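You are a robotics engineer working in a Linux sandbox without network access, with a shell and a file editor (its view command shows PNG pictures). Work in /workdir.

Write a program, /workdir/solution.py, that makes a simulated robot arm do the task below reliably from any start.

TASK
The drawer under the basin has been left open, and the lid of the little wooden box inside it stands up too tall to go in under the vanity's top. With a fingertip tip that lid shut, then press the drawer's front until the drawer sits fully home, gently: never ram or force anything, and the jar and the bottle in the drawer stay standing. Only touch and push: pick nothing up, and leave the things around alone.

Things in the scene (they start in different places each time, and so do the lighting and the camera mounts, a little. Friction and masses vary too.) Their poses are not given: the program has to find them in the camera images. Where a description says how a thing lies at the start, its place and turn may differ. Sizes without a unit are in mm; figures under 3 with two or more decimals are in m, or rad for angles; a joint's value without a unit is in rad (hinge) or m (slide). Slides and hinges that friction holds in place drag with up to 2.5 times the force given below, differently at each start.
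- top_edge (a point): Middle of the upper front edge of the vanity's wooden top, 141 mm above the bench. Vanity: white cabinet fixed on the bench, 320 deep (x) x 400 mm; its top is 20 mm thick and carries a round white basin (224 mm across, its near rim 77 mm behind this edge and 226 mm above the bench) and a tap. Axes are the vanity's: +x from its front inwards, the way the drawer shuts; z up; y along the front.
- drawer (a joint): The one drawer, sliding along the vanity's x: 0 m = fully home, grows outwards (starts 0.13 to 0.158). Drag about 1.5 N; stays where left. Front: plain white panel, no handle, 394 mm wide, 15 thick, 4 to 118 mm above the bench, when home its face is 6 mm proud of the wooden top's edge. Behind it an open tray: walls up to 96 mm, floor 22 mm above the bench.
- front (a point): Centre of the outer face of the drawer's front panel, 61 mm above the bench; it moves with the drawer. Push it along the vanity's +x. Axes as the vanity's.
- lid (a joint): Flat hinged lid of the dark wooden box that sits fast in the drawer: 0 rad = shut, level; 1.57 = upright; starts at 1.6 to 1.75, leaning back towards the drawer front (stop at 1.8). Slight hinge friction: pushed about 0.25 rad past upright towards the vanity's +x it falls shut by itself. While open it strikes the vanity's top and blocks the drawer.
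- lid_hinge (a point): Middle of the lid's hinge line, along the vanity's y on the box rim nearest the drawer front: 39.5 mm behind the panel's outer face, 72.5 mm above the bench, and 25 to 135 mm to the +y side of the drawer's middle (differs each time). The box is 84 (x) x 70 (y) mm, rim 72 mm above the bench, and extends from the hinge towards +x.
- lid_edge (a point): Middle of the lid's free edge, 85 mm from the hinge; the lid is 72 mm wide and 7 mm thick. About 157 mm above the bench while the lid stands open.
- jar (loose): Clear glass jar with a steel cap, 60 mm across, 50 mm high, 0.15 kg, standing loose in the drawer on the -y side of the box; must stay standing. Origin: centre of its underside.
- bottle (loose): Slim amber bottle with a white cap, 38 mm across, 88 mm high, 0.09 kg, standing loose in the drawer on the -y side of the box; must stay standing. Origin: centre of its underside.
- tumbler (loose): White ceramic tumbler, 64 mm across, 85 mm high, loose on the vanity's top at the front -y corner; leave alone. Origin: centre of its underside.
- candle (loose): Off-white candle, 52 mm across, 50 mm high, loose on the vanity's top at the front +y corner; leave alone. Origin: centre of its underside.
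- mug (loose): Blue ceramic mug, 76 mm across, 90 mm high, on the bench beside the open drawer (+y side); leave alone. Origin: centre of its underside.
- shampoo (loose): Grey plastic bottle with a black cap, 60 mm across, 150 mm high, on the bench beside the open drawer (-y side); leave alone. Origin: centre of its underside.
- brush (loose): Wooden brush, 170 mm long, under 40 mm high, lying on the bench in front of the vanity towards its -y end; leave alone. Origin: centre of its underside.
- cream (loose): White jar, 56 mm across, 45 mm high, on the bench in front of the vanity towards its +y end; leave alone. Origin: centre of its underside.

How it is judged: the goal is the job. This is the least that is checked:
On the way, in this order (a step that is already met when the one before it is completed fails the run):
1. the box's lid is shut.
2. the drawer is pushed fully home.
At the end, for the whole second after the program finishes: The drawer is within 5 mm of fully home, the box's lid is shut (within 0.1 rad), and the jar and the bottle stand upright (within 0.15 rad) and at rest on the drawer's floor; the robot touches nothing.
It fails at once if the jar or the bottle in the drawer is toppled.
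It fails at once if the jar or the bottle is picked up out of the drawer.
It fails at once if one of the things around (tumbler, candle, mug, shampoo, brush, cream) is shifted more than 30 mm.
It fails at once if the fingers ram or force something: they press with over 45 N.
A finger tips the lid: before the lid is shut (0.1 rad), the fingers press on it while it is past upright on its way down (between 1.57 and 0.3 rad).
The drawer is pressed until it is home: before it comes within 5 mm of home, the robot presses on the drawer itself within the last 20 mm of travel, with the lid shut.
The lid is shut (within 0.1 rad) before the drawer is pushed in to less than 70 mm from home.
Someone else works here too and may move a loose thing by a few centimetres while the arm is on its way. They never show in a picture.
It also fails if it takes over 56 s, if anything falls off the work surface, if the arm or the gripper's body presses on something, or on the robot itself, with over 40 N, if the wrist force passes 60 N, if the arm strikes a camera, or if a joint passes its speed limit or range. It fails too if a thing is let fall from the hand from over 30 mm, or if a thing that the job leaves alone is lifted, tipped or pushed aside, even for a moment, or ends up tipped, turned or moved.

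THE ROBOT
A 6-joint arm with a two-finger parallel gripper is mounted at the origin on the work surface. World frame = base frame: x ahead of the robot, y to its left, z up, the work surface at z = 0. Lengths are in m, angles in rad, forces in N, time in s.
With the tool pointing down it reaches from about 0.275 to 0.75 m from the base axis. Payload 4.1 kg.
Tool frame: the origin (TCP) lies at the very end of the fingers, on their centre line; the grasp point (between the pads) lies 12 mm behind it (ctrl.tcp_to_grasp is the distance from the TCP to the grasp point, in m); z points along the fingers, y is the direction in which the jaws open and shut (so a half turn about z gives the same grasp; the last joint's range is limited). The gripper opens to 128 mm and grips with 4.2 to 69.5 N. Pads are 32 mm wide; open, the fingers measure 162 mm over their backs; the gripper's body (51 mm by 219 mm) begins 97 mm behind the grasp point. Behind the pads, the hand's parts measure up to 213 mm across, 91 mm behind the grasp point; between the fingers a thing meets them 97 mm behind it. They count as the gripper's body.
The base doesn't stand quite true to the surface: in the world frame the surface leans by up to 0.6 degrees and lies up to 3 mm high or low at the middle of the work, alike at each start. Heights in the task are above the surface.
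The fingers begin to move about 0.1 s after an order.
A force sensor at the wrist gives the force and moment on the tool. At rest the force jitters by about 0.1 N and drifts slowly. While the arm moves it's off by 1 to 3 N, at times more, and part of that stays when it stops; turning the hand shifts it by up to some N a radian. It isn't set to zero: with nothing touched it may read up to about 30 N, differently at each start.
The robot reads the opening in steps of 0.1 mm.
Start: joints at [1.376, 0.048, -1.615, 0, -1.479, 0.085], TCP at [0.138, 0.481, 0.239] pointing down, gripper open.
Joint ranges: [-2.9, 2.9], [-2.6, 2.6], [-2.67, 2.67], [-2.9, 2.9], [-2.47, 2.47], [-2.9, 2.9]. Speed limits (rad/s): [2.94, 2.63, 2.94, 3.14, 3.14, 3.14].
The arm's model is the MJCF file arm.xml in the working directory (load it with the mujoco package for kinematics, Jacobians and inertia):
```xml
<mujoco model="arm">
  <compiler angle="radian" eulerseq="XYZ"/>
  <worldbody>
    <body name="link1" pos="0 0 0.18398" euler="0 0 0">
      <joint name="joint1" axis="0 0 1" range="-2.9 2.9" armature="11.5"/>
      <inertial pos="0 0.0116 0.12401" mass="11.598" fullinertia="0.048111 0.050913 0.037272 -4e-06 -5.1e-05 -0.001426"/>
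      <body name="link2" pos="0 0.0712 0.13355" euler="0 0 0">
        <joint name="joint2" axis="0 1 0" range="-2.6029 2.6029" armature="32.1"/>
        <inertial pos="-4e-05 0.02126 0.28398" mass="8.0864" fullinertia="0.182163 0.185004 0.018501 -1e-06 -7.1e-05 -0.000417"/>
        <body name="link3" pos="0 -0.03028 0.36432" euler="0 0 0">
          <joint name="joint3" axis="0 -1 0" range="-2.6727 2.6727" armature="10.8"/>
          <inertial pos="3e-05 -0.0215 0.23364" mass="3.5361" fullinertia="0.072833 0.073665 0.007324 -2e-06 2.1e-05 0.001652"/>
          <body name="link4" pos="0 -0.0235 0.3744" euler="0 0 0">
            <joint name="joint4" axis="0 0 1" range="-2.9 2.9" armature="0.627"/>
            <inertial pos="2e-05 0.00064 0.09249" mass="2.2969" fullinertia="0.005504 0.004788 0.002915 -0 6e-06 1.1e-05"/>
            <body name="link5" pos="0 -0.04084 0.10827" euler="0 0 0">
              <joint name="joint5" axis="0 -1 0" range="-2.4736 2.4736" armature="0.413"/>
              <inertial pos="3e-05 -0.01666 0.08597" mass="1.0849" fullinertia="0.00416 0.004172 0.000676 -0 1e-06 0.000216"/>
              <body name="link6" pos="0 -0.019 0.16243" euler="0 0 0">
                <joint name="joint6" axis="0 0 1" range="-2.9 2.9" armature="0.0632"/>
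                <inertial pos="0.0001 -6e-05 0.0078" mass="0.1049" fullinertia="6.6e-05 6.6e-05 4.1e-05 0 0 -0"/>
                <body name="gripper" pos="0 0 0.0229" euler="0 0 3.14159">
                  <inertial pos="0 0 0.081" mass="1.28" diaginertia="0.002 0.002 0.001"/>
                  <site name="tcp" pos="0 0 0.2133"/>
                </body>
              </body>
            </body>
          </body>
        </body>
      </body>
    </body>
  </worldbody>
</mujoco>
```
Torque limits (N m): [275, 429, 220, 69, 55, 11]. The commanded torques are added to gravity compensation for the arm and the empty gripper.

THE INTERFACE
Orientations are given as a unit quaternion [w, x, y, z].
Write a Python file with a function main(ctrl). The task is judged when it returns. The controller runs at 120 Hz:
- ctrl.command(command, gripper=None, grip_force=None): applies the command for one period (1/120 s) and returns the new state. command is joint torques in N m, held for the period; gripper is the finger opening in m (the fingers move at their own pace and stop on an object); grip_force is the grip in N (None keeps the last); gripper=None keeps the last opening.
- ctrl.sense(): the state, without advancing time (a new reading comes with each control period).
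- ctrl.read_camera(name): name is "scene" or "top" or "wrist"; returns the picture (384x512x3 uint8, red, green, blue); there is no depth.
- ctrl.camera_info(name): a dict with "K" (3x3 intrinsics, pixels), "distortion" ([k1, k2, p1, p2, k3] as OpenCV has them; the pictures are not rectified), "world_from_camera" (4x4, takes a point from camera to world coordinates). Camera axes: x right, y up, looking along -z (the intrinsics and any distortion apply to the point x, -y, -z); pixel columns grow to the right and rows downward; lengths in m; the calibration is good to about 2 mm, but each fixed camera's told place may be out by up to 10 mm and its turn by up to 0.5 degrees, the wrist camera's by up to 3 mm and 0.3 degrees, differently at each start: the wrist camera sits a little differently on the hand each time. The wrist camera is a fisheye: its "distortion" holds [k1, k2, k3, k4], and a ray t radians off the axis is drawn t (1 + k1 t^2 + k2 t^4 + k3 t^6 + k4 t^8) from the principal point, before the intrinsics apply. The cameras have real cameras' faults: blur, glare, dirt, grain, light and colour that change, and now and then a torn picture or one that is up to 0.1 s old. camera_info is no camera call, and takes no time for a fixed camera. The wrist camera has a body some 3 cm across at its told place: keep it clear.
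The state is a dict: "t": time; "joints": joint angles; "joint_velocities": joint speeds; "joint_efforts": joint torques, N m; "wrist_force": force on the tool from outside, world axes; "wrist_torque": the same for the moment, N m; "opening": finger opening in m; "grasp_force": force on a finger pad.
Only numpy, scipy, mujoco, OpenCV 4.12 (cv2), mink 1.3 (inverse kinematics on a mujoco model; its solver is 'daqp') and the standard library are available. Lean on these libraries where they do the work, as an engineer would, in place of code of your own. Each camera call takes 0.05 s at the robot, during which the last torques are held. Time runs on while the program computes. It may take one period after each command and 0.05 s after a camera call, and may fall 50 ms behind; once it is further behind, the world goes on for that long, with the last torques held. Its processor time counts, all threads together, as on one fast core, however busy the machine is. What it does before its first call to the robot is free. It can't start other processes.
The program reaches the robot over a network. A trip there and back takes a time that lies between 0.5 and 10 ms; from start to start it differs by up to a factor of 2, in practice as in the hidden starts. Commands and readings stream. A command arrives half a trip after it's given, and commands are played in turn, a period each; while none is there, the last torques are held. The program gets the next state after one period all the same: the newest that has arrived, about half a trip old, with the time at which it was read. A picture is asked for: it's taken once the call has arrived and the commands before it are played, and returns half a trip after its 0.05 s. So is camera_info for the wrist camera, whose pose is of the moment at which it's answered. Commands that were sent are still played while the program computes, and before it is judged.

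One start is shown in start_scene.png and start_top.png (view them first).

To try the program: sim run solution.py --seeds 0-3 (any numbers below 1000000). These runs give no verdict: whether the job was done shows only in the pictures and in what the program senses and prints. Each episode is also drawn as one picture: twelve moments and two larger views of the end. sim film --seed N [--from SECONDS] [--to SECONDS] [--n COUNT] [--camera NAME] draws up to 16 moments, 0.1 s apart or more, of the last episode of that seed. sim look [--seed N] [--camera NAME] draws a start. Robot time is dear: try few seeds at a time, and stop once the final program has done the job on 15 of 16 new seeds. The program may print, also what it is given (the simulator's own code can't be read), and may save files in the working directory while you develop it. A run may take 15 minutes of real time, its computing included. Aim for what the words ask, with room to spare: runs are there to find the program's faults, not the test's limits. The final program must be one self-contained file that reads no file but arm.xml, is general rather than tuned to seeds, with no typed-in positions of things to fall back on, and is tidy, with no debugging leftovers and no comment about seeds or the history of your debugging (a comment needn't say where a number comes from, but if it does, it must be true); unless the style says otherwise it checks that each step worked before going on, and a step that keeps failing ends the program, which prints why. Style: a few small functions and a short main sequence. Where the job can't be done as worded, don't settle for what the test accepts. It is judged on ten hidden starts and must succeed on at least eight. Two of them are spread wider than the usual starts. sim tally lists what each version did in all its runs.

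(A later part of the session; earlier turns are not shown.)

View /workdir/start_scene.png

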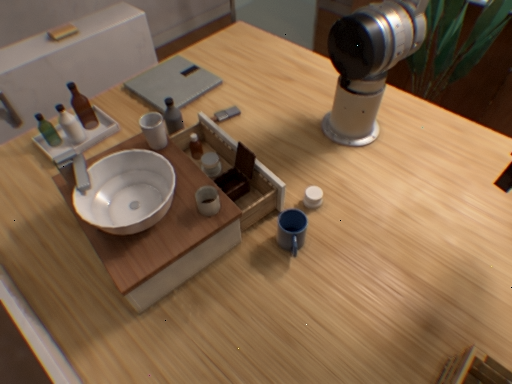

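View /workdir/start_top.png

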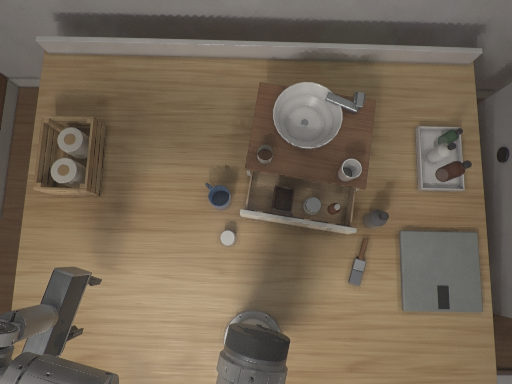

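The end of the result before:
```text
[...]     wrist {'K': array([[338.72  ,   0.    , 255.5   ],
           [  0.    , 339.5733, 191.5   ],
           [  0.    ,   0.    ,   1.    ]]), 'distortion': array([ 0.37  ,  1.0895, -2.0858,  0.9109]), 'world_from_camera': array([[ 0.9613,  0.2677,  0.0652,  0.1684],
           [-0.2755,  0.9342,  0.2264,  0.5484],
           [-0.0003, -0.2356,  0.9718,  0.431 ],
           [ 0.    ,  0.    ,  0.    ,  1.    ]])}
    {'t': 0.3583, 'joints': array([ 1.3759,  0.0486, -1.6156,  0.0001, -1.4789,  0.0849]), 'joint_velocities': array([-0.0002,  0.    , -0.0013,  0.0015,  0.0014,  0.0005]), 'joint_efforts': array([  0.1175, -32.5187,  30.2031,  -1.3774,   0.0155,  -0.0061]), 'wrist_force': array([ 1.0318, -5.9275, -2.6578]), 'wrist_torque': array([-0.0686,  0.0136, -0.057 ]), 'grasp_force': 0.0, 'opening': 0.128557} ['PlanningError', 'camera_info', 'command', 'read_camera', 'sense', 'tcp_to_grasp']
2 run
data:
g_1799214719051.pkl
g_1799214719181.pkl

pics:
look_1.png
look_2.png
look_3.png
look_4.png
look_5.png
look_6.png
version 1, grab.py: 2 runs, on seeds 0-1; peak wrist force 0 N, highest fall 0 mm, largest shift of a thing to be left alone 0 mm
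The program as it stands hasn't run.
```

```bash
cd /workdir; cat > /tmp/a.py <<'E'
import mujoco,numpy as np,pickle,glob,cv2
np.set_printoptions(precision=4,suppress=True)
m=mujoco.MjModel.from_xml_path('arm.xml');d=mujoco.MjData(m)
D=pickle.load(open(sorted(glob.glob('data/g_*'))[0],'rb'))
d.qpos[:]=D['s']['joints'];mujoco.mj_forward(m,d)
T=np.eye(4);T[:3,:3]=d.site_xmat[0].reshape(3,3);T[:3,3]=d.site_xpos[0]
print(T);print(np.linalg.inv(T)@D['wrist'][1]['world_from_camera'])
M=np.zeros((6,6));mujoco.mj_fullM(m,M,d.qM) if hasattr(d,'qM') else mujoco.mj_fullM(m,d,M);print(M,mujoco.__version__)
a=cv2.imread('start_top.png')[60:270,170:430];b=cv2.imread('start_scene.png')[80:290,80:340];c=cv2.imread('start_top.png')[174:384,0:260]
e=D['top'][0][0][40:250,140:400,::-1]
cv2.imwrite('/tmp/m.png',cv2.resize(np.vstack([np.hstack([a,b]),np.hstack([c,e])]),None,fx=3,fy=3,interpolation=cv2.INTER_CUBIC))
E
python /tmp/a.py
```

View /tmp/m.png

```text
[[ 0.2762  0.9611 -0.0004  0.138 ]
 [ 0.9611 -0.2762 -0.0015  0.48  ]
 [-0.0015  0.0001 -1.      0.2378]
 [ 0.      0.      0.      1.    ]]
[[ 0.0007  0.9722  0.2342  0.0738]
 [ 1.     -0.0007  0.0002  0.0103]
 [ 0.0004  0.2342 -0.9722 -0.1933]
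 [ 0.      0.      0.      1.    ]]
Traceback (most recent call last):
  File "/tmp/a.py", line 8, in <module>
    M=np.zeros((6,6));mujoco.mj_fullM(m,M,d.qM) if hasattr(d,'qM') else mujoco.mj_fullM(m,d,M);print(M,mujoco.__version__)
                      ~~~~~~~~~~~~~~~^^^^^^^^^^
TypeError: mj_fullM(): incompatible function arguments. The following argument types are supported:
    1. (m: mujoco._structs.MjModel, d: mujoco._structs.MjData, dst: typing.Annotated[numpy.typing.NDArray[numpy.float64], "[m, n]", "flags.writeable", "flags.c_contiguous"]) -> None

Invoked with: <mujoco._structs.MjModel object at 0x7f6fa11654b0>, array([[0., 0., 0., 0., 0., 0.],
       [0., 0., 0., 0., 0., 0.],
       [0., 0., 0., 0., 0., 0.],
       [0., 0., 0., 0., 0., 0.],
       [0., 0., 0., 0., 0., 0.],
       [0., 0., 0., 0., 0., 0.]]), array([13.083 , 35.1048, -0.236 , 12.2956, -1.2806,  0.0206,  0.7456,
       -0.0719,  0.0696,  0.2231,  0.5211, -0.0025,  0.1281,  0.0364,
        0.0192,  0.0642, -0.    ,  0.0001, -0.    , -0.    , -0.001 ])
```

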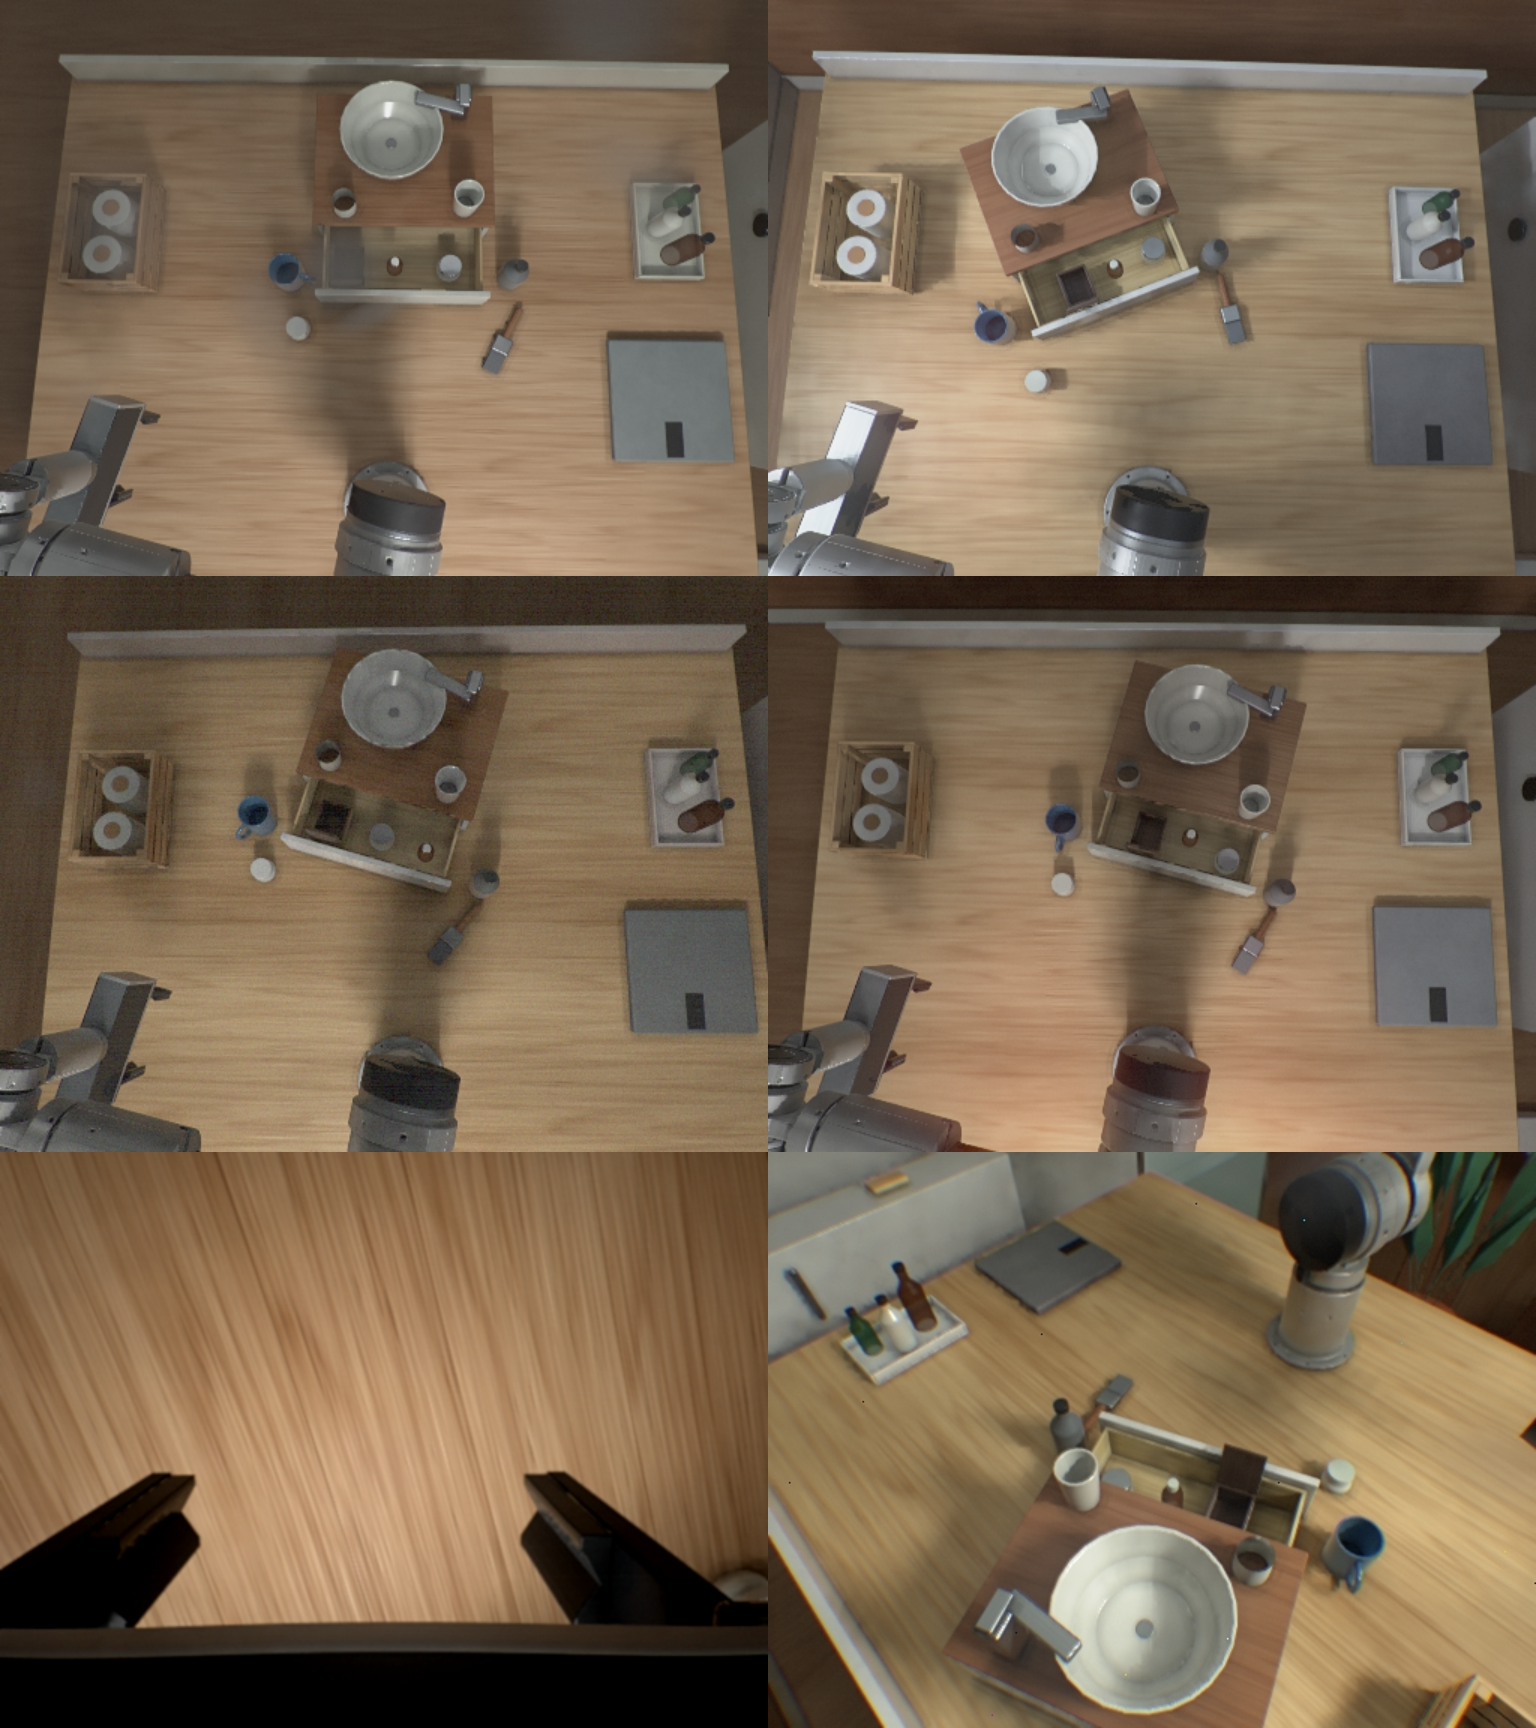

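```bash
cd /workdir; sed -i 's/mujoco.mj_fullM(m,M,d.qM) if hasattr(d,.qM.) else //' /tmp/a.py; python /tmp/a.py
```

View /tmp/m.png

```text
[[ 0.2762  0.9611 -0.0004  0.138 ]
 [ 0.9611 -0.2762 -0.0015  0.48  ]
 [-0.0015  0.0001 -1.      0.2378]
 [ 0.      0.      0.      1.    ]]
[[ 0.0007  0.9722  0.2342  0.0738]
 [ 1.     -0.0007  0.0002  0.0103]
 [ 0.0004  0.2342 -0.9722 -0.1933]
 [ 0.      0.      0.      1.    ]]
[[13.083  -0.236   0.0206  0.2231  0.0192 -0.001 ]
 [-0.236  35.1048 -1.2806  0.0696  0.0364 -0.    ]
 [ 0.0206 -1.2806 12.2956 -0.0719  0.1281 -0.    ]
 [ 0.2231  0.0696 -0.0719  0.7456 -0.0025  0.0001]
 [ 0.0192  0.0364  0.1281 -0.0025  0.5211 -0.    ]
 [-0.001  -0.     -0.      0.0001 -0.      0.0642]] 3.10.0
```

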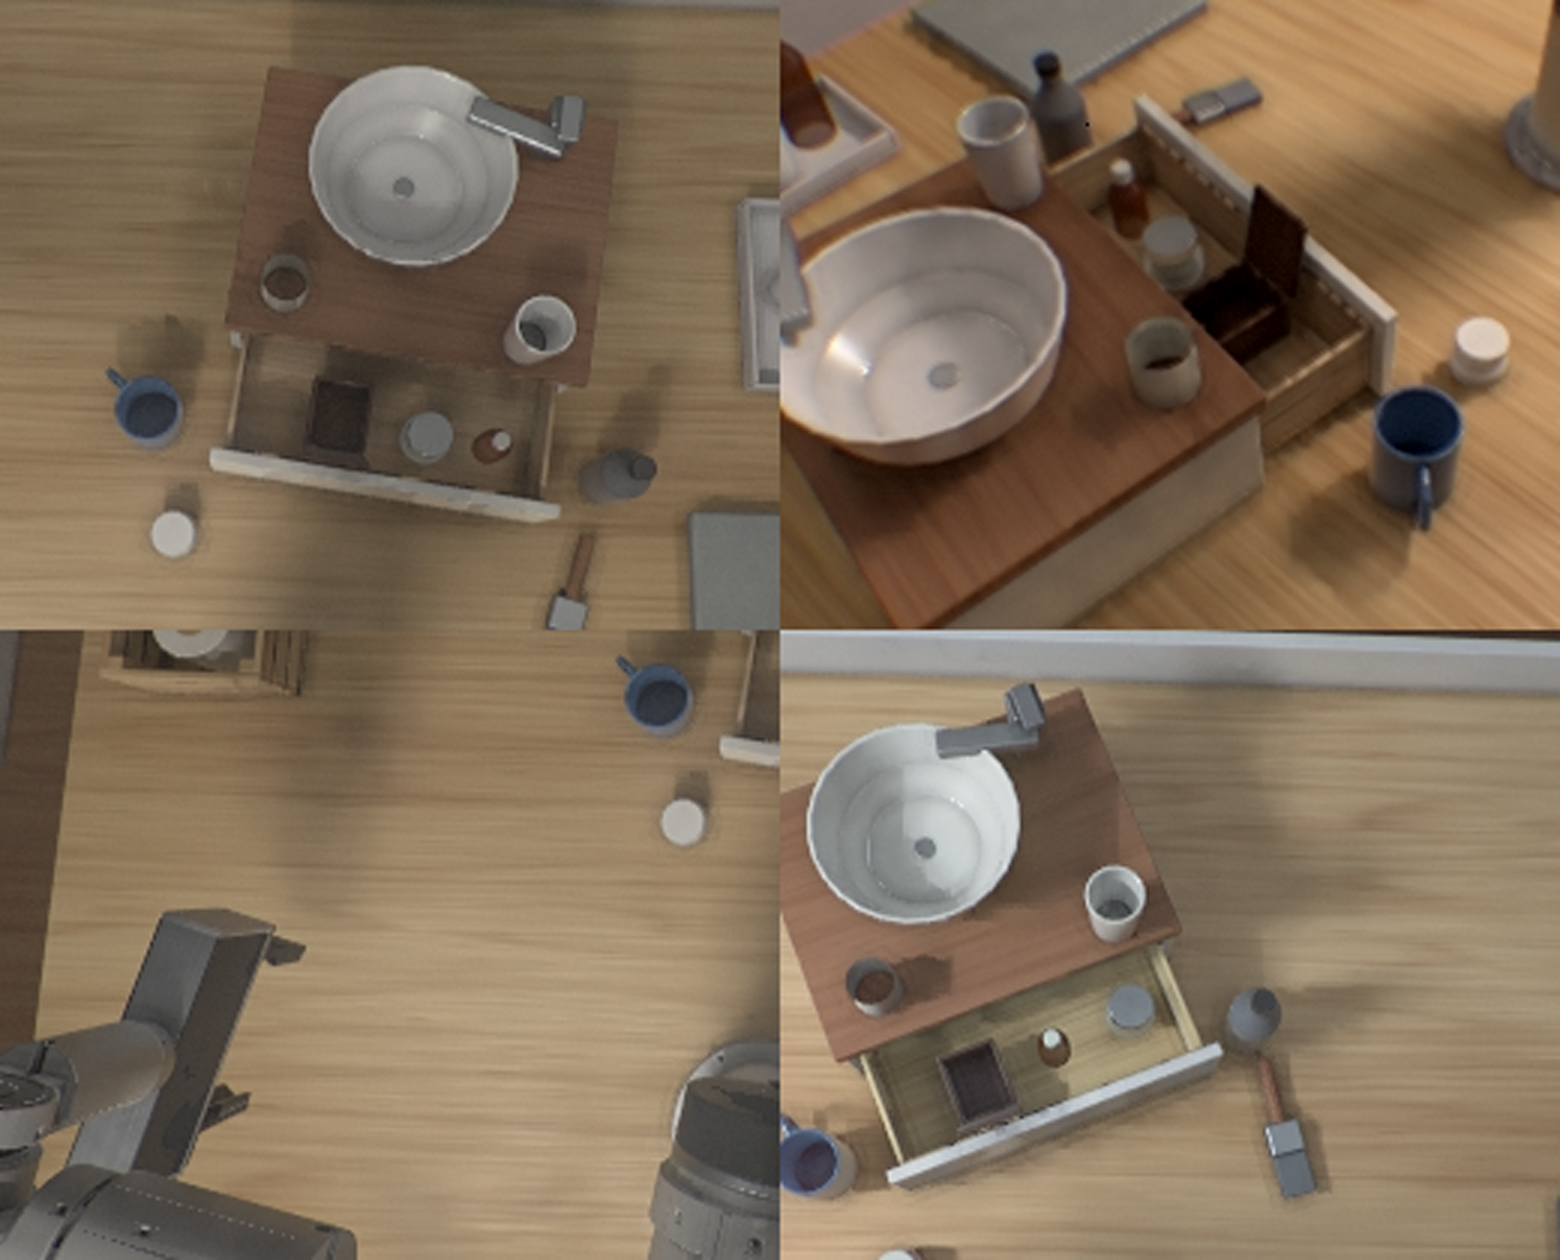

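```bash
cd /workdir; for s in $(seq 0 19); do p=$(sim look --seed $s --camera top | cut -d' ' -f2); cp $p data/top_$s.png; done
cat > /tmp/b.py <<'E'
import cv2,numpy as np
ims=[cv2.imread(f'data/top_{i}.png')[20:300,120:420] for i in range(20)]
cv2.imwrite('/tmp/m.png',np.vstack([np.hstack(ims[i:i+5]) for i in range(0,20,5)]))
rows=[]
for k in range(2):
  o=[]
  for im in ims[:10]:
    L=np.log(cv2.GaussianBlur(im.astype(np.float32),(0,0),.8)+8);B,G,R=cv2.split(L)
    f=[R-2*G+B,B-R][k];o.append(np.clip(128+(f-np.median(f))*[400,250][k],0,255))
  rows+=[np.hstack(o[:5]),np.hstack(o[5:])]
cv2.imwrite('/tmp/f.png',np.vstack(rows).astype(np.uint8))
E
python /tmp/b.py
```

View /tmp/m.png

View /tmp/f.png

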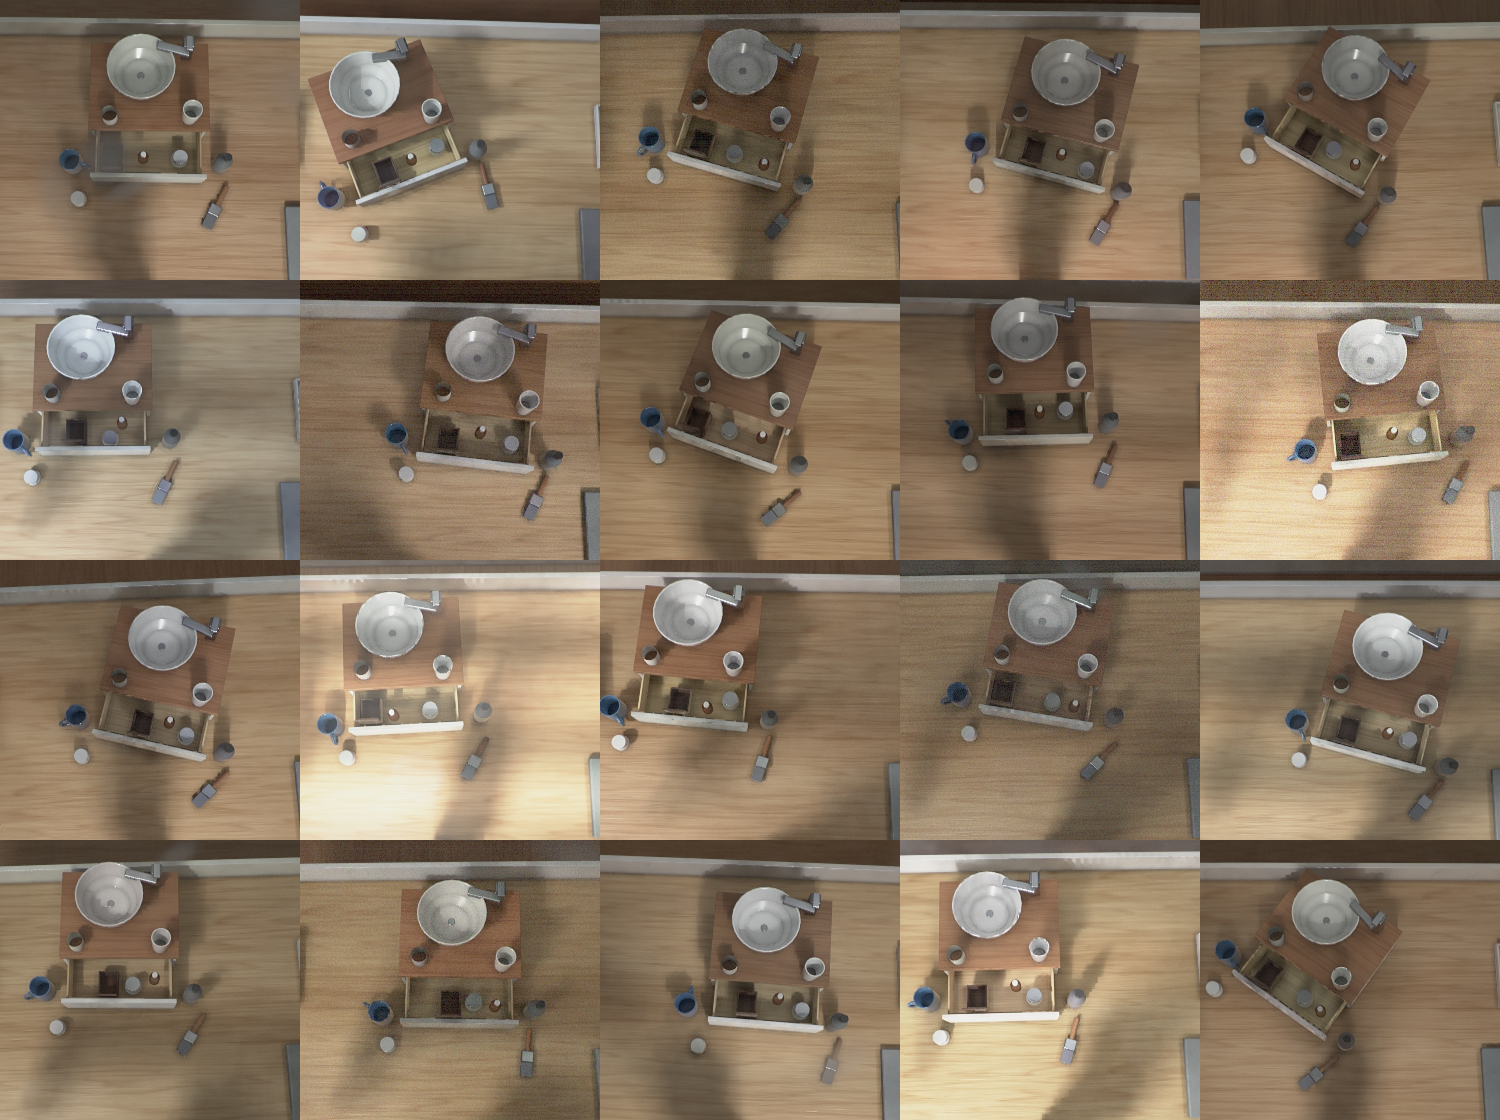

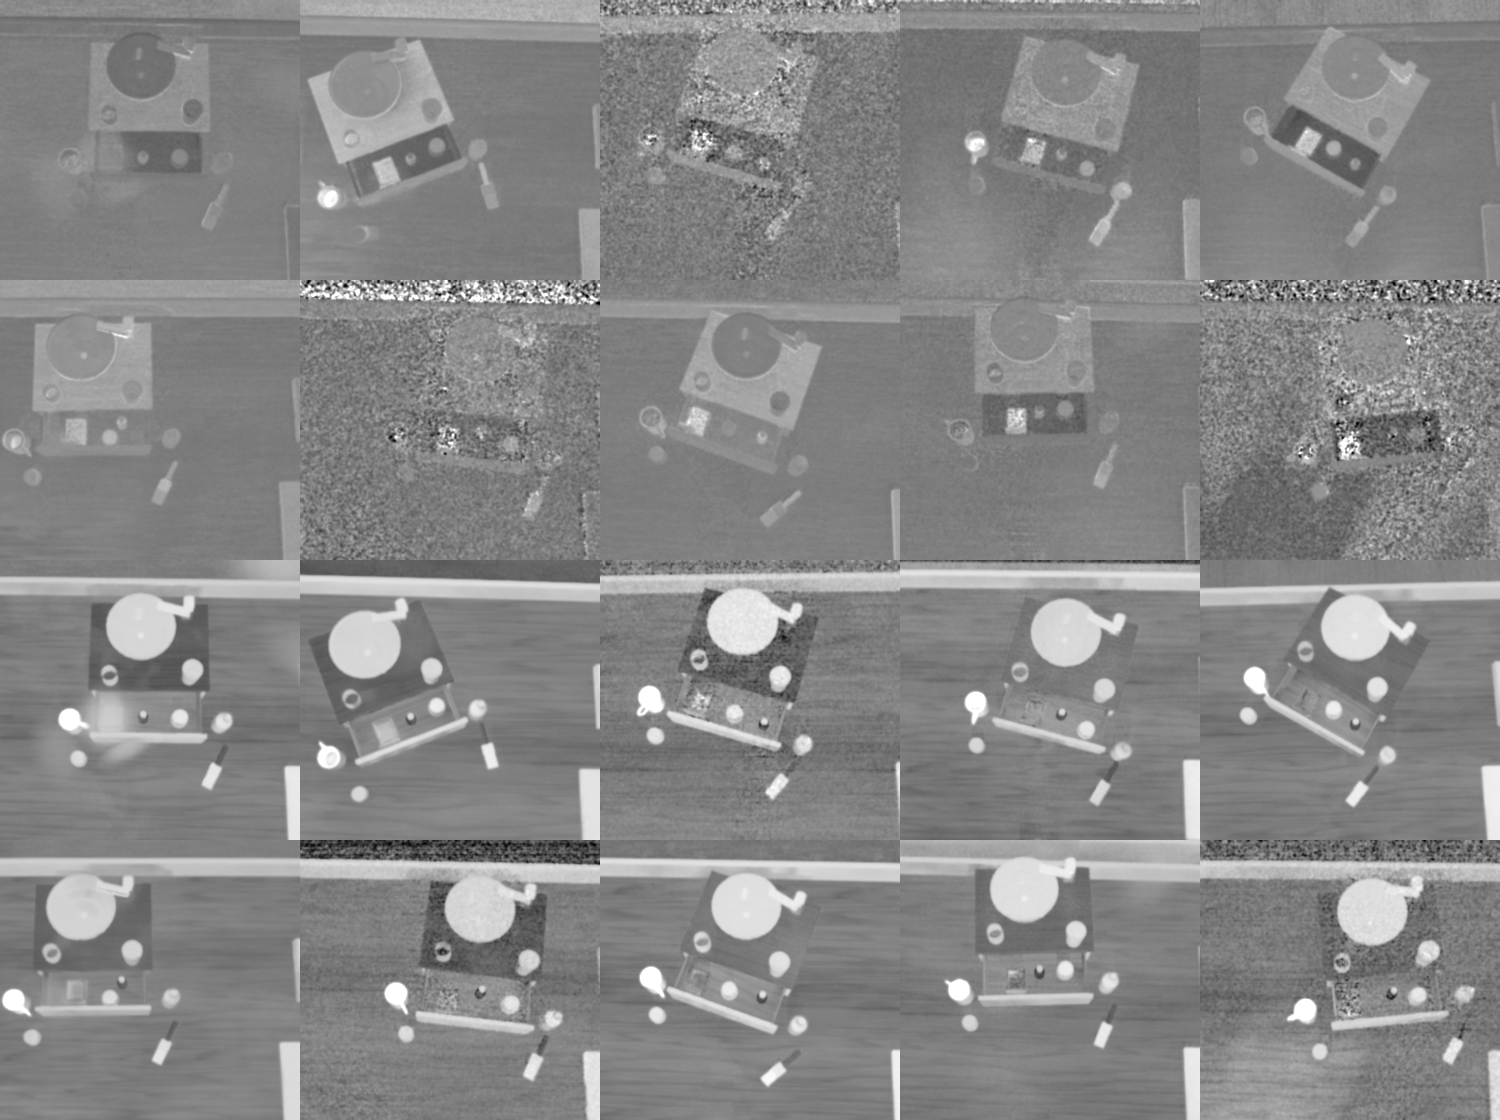

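```bash
cd /workdir; cat > base.py <<'E'
import cv2
import mink
import mujoco
import numpy as np
from scipy.spatial.transform import Rotation, Slerp

DT = 1 / 120
TOP_Z, TOP_HALF_WIDTH = 0.141, 0.200
BASIN_RADIUS, BASIN_X, BASIN_Z = 0.112, 0.189, 0.226
PANEL_Z, PANEL_HALF_WIDTH, PANEL_THICK, PANEL_PROUD = 0.118, 0.197, 0.015, 0.006
WHITE, RED, LIGHT = range(3)

class Arm:
    BANDWIDTH = 15.0
    def __init__(self, ctrl):
        self.ctrl = ctrl
        self.model = mujoco.MjModel.from_xml_path("arm.xml")
        self.goal = mink.Configuration(self.model)
        self.task = mink.FrameTask("tcp", "site", position_cost=1.0, orientation_cost=0.3)
        self.limits = [mink.ConfigurationLimit(self.model)]
        self.state = ctrl.sense()
        self.goal.update(np.array(self.state["joints"]))
        self.speed = np.zeros(6)
        self.trim = np.zeros(6)
        self.opening = None
        self.log=[]

    def step(self, pose=None):
        speed = np.zeros(6)
        if pose is not None:
            self.task.set_target(pose)
            speed = mink.solve_ik(self.goal, [self.task], DT, "daqp", damping=1e-8, limits=self.limits)
        error = self.goal.q - self.state["joints"]
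        self.log.append(np.r_[self.state['t'],self.goal.q,self.state['joints'],self.state['joint_velocities'],self.state['wrist_force'],self.trim])
        self.goal.integrate_inplace(speed, DT)
        inertia = np.zeros((6, 6))
        mujoco.mj_forward(self.model, self.goal.data)
        mujoco.mj_fullM(self.model, self.goal.data, inertia)
        w = self.BANDWIDTH
        self.trim += inertia @ error * w ** 3 / 6 * DT
        accel = (speed - self.speed) / DT + w * w * error + 1.7 * w * (self.speed - self.state["joint_velocities"])
        self.speed = speed
        self.state = self.ctrl.command(inertia @ accel + self.trim, gripper=self.opening)

    def wait(self, seconds):
        for _ in range(round(seconds / DT)):
            self.step()

    def move(self, position, rotation, speed):
        start = self.goal.get_transform_frame_to_world("tcp", "site")
        end = mink.SE3.from_rotation_and_translation(mink.SO3.from_matrix(rotation), position)
        ramp=0.4
        twist=start.rminus(end)
        duration = max(np.linalg.norm(position - start.translation()) / speed, np.linalg.norm(twist[3:])/0.8, ramp) + ramp
        t = np.arange(DT, duration, DT)
        pace = np.sin(np.pi / 2 * np.clip(np.minimum(t, duration - t) / ramp, 0, 1)) ** 2
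        for s in np.minimum(np.cumsum(pace) / pace.sum(),1):
            self.step(mink.SE3.from_rotation_and_translation(start.rotation().interpolate(end.rotation(), s), (1-s)*start.translation()+s*position))

class View:
    def __init__(self, pictures, info):
        self.info = info
        picture = np.median(pictures, axis=0).astype(np.float32)
        r, g, b = cv2.split(np.log(cv2.GaussianBlur(picture, (0, 0), 0.8) + 8))
        self.cues = [b - r, r - 2 * g + b, (r + g + b) / 3]

    def pixels(self, points):
        pose, K, k = (np.asarray(self.info[key]) for key in ("world_from_camera", "K", "distortion"))
        rays = ((points.reshape(-1, 3) - pose[:3, 3]) @ pose[:3, :3] * [1, -1, -1])[:, None]
        project = cv2.fisheye.projectPoints if len(k) == 4 else cv2.projectPoints
        return project(rays, np.zeros(3), np.zeros(3), K, k)[0].reshape(-1, points.shape[-2], 2).astype(np.float32)

    def read(self, cue, points):
        return cv2.remap(self.cues[cue], self.pixels(points), None, cv2.INTER_LINEAR, borderMode=cv2.BORDER_REPLICATE).reshape(points.shape[:-1])

def grid(*axes):
    return np.stack(np.meshgrid(*axes, indexing="ij"), -1).reshape(-1, len(axes))

def to_world(place, points):
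    x, y, yaw = (np.asarray(place)[..., i, None] for i in range(3))
    u, v, z = np.moveaxis(np.asarray(points, float), -1, 0)
    c, s = np.cos(yaw), np.sin(yaw)
    return np.stack(np.broadcast_arrays(x + c * u - s * v, y + s * u + c * v, z), -1)

def find_vanity(view):
    a = np.linspace(0, 2 * np.pi, 12, endpoint=False)
    ring=lambda r: np.c_[r*np.cos(a),r*np.sin(a),np.full(len(a),BASIN_Z)]
    centre=np.array([.75,0,0])
    for span,step in ((.4,.025),(.03,.004)):
        offs=np.arange(-span,span,step)
        c=centre+grid(offs,offs,[0])
        m=step+.003
        sc=(view.read(WHITE,to_world(c,ring(BASIN_RADIUS-m)))-view.read(WHITE,to_world(c,ring(BASIN_RADIUS+m))))
        sc=np.sort(sc,1)[:,:9].mean(1)
        centre=c[sc.argmax()]
    s1=sc.max()
    yaw,d=grid(np.arange(-1.1,1.1,.02),np.arange(.11,.18,.005)).T
    places=np.c_[centre[0]-BASIN_X*np.cos(yaw),centre[1]-BASIN_X*np.sin(yaw),yaw,d]
    line=lambda dx:view.read(WHITE,to_world(places,grid([dx-PANEL_PROUD+PANEL_THICK/2],np.linspace(-.18,.18,10),[PANEL_Z])-d[:,None,None]*[1,0,0]))
    sc=(line(0)-np.maximum(line(.014),line(-.035))).mean(1)
    return places[sc.argmax()],s1,sc.max()

def tool(yaw,tilt):
    return Rotation.from_euler("ZYX",[yaw,-tilt,np.pi]).as_matrix()
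E
cat > /tmp/c.py <<'E'
import sys;sys.path.insert(0,'.')
from base import *
import pickle,glob,time
np.set_printoptions(precision=3,suppress=True)
D=pickle.load(open(sorted(glob.glob('data/g_*'))[1],'rb'));o=[]
print(tool(0,.3))
for i in range(20):
    im=cv2.imread(f'data/top_{i}.png');t=time.process_time()
    v=View([im[...,::-1]]*3,D['top'][1]);p,a,b=find_vanity(v);print(i,p,a,b,time.process_time()-t, np.linalg.norm(to_world(p,[-p[3]-.006,0,0])))
    for P in ([[0,-.2,.141],[0,.2,.141],[.32,.2,.141],[.32,-.2,.141]],[[-p[3],-.197,.118],[-p[3],.197,.118]]):
        cv2.polylines(im,[v.pixels(to_world(p,P)).round().astype(np.int32)],True,(0,255,0))
    o.append(im[20:300,120:420])
cv2.imwrite('/tmp/m.png',np.vstack([np.hstack(o[i:i+5]) for i in range(0,20,5)]))
E
python /tmp/c.py
```

View /tmp/m.png

```text
[[ 0.955 -0.     0.296]
 [ 0.    -1.    -0.   ]
 [ 0.296  0.    -0.955]]
0 [ 0.63  -0.002  0.02   0.15 ] 0.3038602 0.16237059 0.03609464600000001 0.4740943155877465
1 [0.582 0.17  0.4   0.14 ] 0.31708673 0.26252016 0.028289489000000057 0.46162655330585234
2 [ 0.653  0.05  -0.28   0.15 ] 0.32969713 0.2686201 0.02704803900000008 0.5120161505482334
3 [ 0.619 -0.032 -0.26   0.135] 0.28998294 0.22252333 0.028937188000000003 0.4831065415306287
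4 [ 0.651  0.05  -0.52   0.14 ] 0.30004022 0.22081184 0.029021168999999958 0.5383914101036403
5 [0.626 0.19  0.02  0.125] 0.25106424 0.18360709 0.026054760000000066 0.5294169265012871
6 [ 0.622 -0.1   -0.12   0.155] 0.25913465 0.24914408 0.02573467000000007 0.46957351120275326
7 [ 0.64   0.048 -0.34   0.135] 0.32035062 0.2893867 0.026853470000000046 0.5157257885372446
8 [0.688 0.048 0.04  0.145] 0.26857865 0.21520014 0.02714899000000015 0.5389426969036993
9 [ 0.613 -0.117  0.1    0.145] 0.29223067 0.24288316 0.027771339999999922 0.4811434610817338
10 [ 0.597 -0.024 -0.24   0.14 ] 0.4114437 0.23200424 0.02829529899999983 0.4557257788181971
11 [0.633 0.158 0.06  0.125] 0.23077764 0.2015634 0.0271288890000001 0.5244291687254548
12 [ 0.673  0.192 -0.1    0.135] 0.25299338 0.2911833 0.027135579000000076 0.5710761004908579
13 [ 0.678  0.028 -0.16   0.125] 0.21268159 0.2464368 0.027503309999999948 0.5512676742008252
14 [ 0.569 -0.098 -0.26   0.145] 0.32002342 0.2291482 0.02701124999999993 0.42760033771501593
15 [0.672 0.102 0.02  0.145] 0.24596776 0.26445997 0.025947789999999804 0.5304267981555957
16 [ 0.608 -0.035  0.     0.145] 0.315951 0.25689554 0.026397030000000044 0.4583383030033605
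17 [ 0.585 -0.062 -0.08   0.125] 0.3177531 0.22163549 0.027743269000000126 0.4569267597100958
18 [0.633 0.169 0.04  0.155] 0.2906264 0.26267725 0.027997508999999976 0.49961843452934135
19 [ 0.64   0.152 -0.58   0.135] 0.32365075 0.18589117 0.027485710000000108 0.5699309167436316
```

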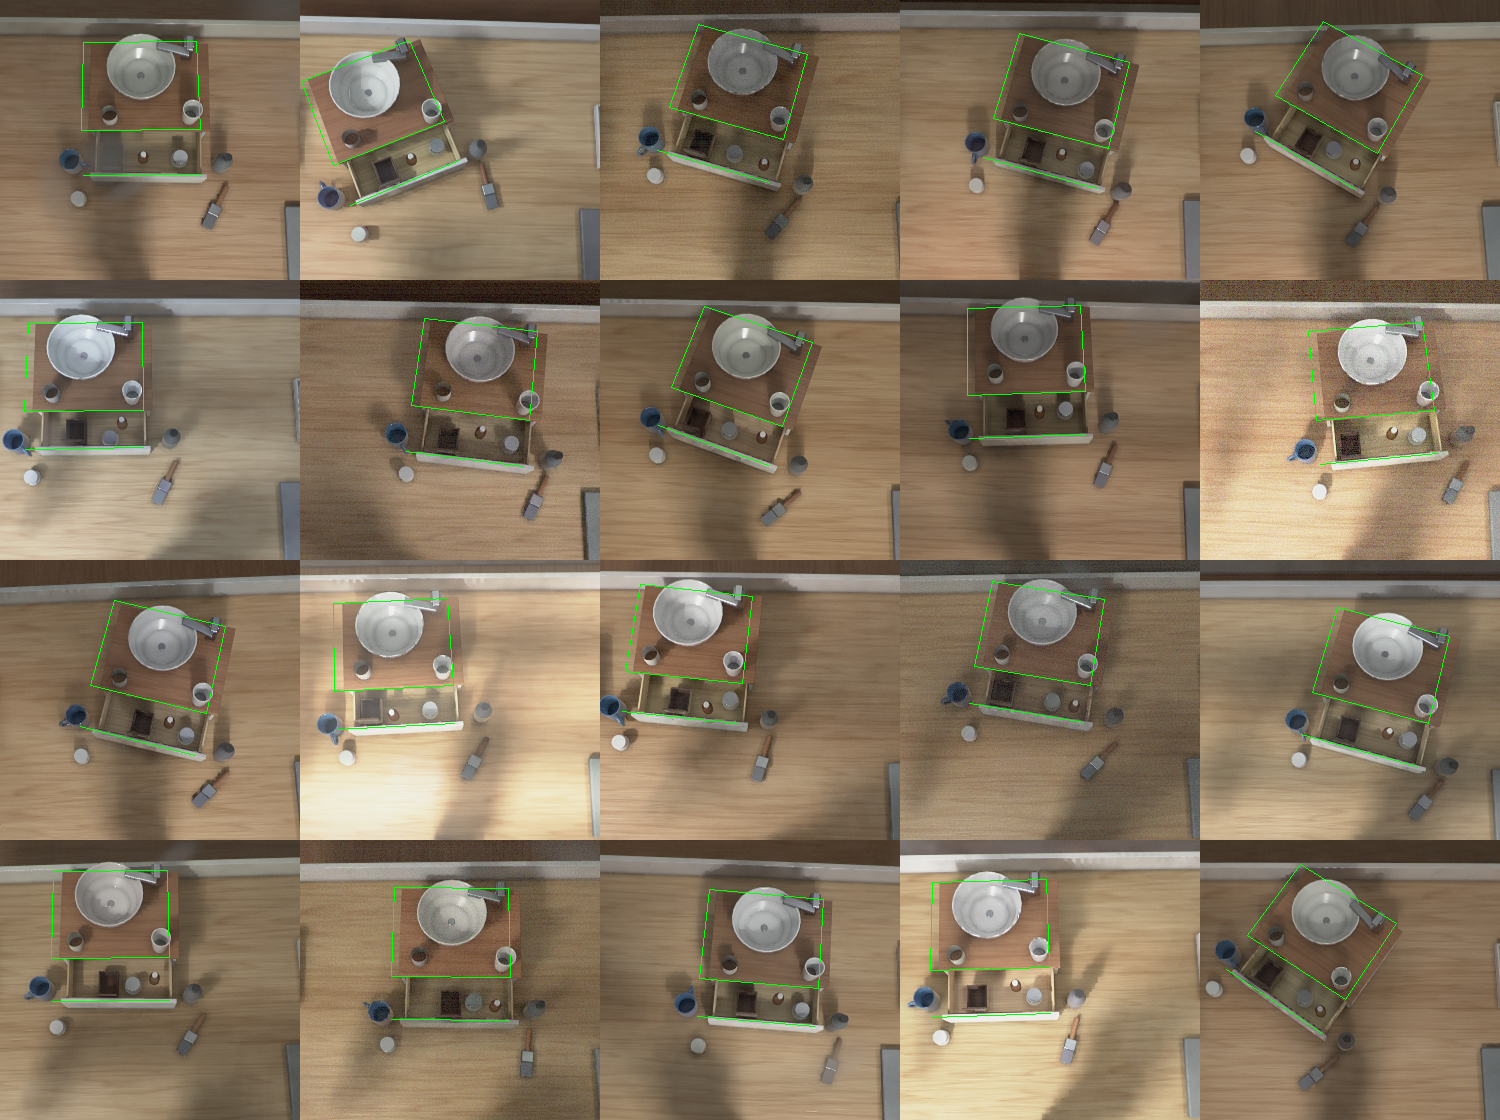

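```bash
cd /workdir; cat base.py > look.py; cat >> look.py <<'E'
import pickle,time
def main(ctrl):
    arm=Arm(ctrl);D={}
    def look(n,key):
        ims=[]
        for _ in range(3):
            ims.append(ctrl.read_camera(n)); arm.wait(.05)
        D[key]=(ims,ctrl.camera_info(n));return View(*D[key])
    p=find_vanity(look('top','top'))[0];look('scene','scene')
    p[:2]=to_world(p,[0,-.03,0])[0,:2];print(p)
    for key,pos,tilt in (('A',[-.17,0,.36],.235),('B',[-.07,.08,.30],0.0)):
        arm.move(to_world(p,pos)[0],tool(p[2],tilt),.25);arm.wait(.5);look('wrist',key)
    arm.opening=0.
    arm.move(to_world(p,[-.23,.0,.22])[0],tool(p[2],.3),.15);arm.wait(.5);look('wrist','C');look('scene','sceneC')
    arm.move(to_world(p,[-.18,.0,.22])[0],tool(p[2],.3),.03)
    arm.move(to_world(p,[-.17,.0,.22])[0],tool(p[2],.3),.007);arm.wait(.3)
    D['log']=np.array(arm.log);D['p']=p
    f=f'data/l_{int(time.time()*1000)}.pkl';print(f);pickle.dump(D,open(f,'wb'))
E
cat > /tmp/fake.py <<'E'
import sys;sys.path.insert(0,'.')
from base import *
import time
class C:
    def __init__(s):
        s.m=mujoco.MjModel.from_xml_path('arm.xml');s.m.opt.gravity[:]=0;s.m.opt.timestep=DT/4;s.d=mujoco.MjData(s.m);s.d.qpos[:]=[1.376,.048,-1.615,0,-1.479,.085];s.q=[np.zeros(6)]*2
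    def sense(s):return dict(t=s.d.time,joints=s.d.qpos.copy(),joint_velocities=s.d.qvel.copy(),wrist_force=np.zeros(3),opening=0.)
    def command(s,u,gripper=None,grip_force=None):
        s.q.append(u);s.d.qfrc_applied[:]=s.q.pop(0);mujoco.mj_step(s.m,s.d,4);return s.sense()
if __name__=='__main__':
    a=Arm(C());t=time.process_time();a.move(np.array([.45,0,.36]),tool(-.5,.235),.25);a.wait(.5);L=np.array(a.log)
    print((time.process_time()-t)/len(L),L[-1,0],abs(L[:,1:7]-L[:,7:13]).max(0),abs(L[:,13:19]).max(0),a.goal.get_transform_frame_to_world('tcp','site'))
E
python /tmp/fake.py
```

```text
0.00012878231619537232 3.23333333333331 [0.0011234  0.00123717 0.00101208 0.00046519 0.00047323 0.00116265] [0.60936315 0.50386357 0.39252173 0.1007958  0.09827879 0.47611771] SE3(wxyz=[ 0.029    0.96223 -0.2457   0.11359], xyz=[0.45 0.   0.36])
```

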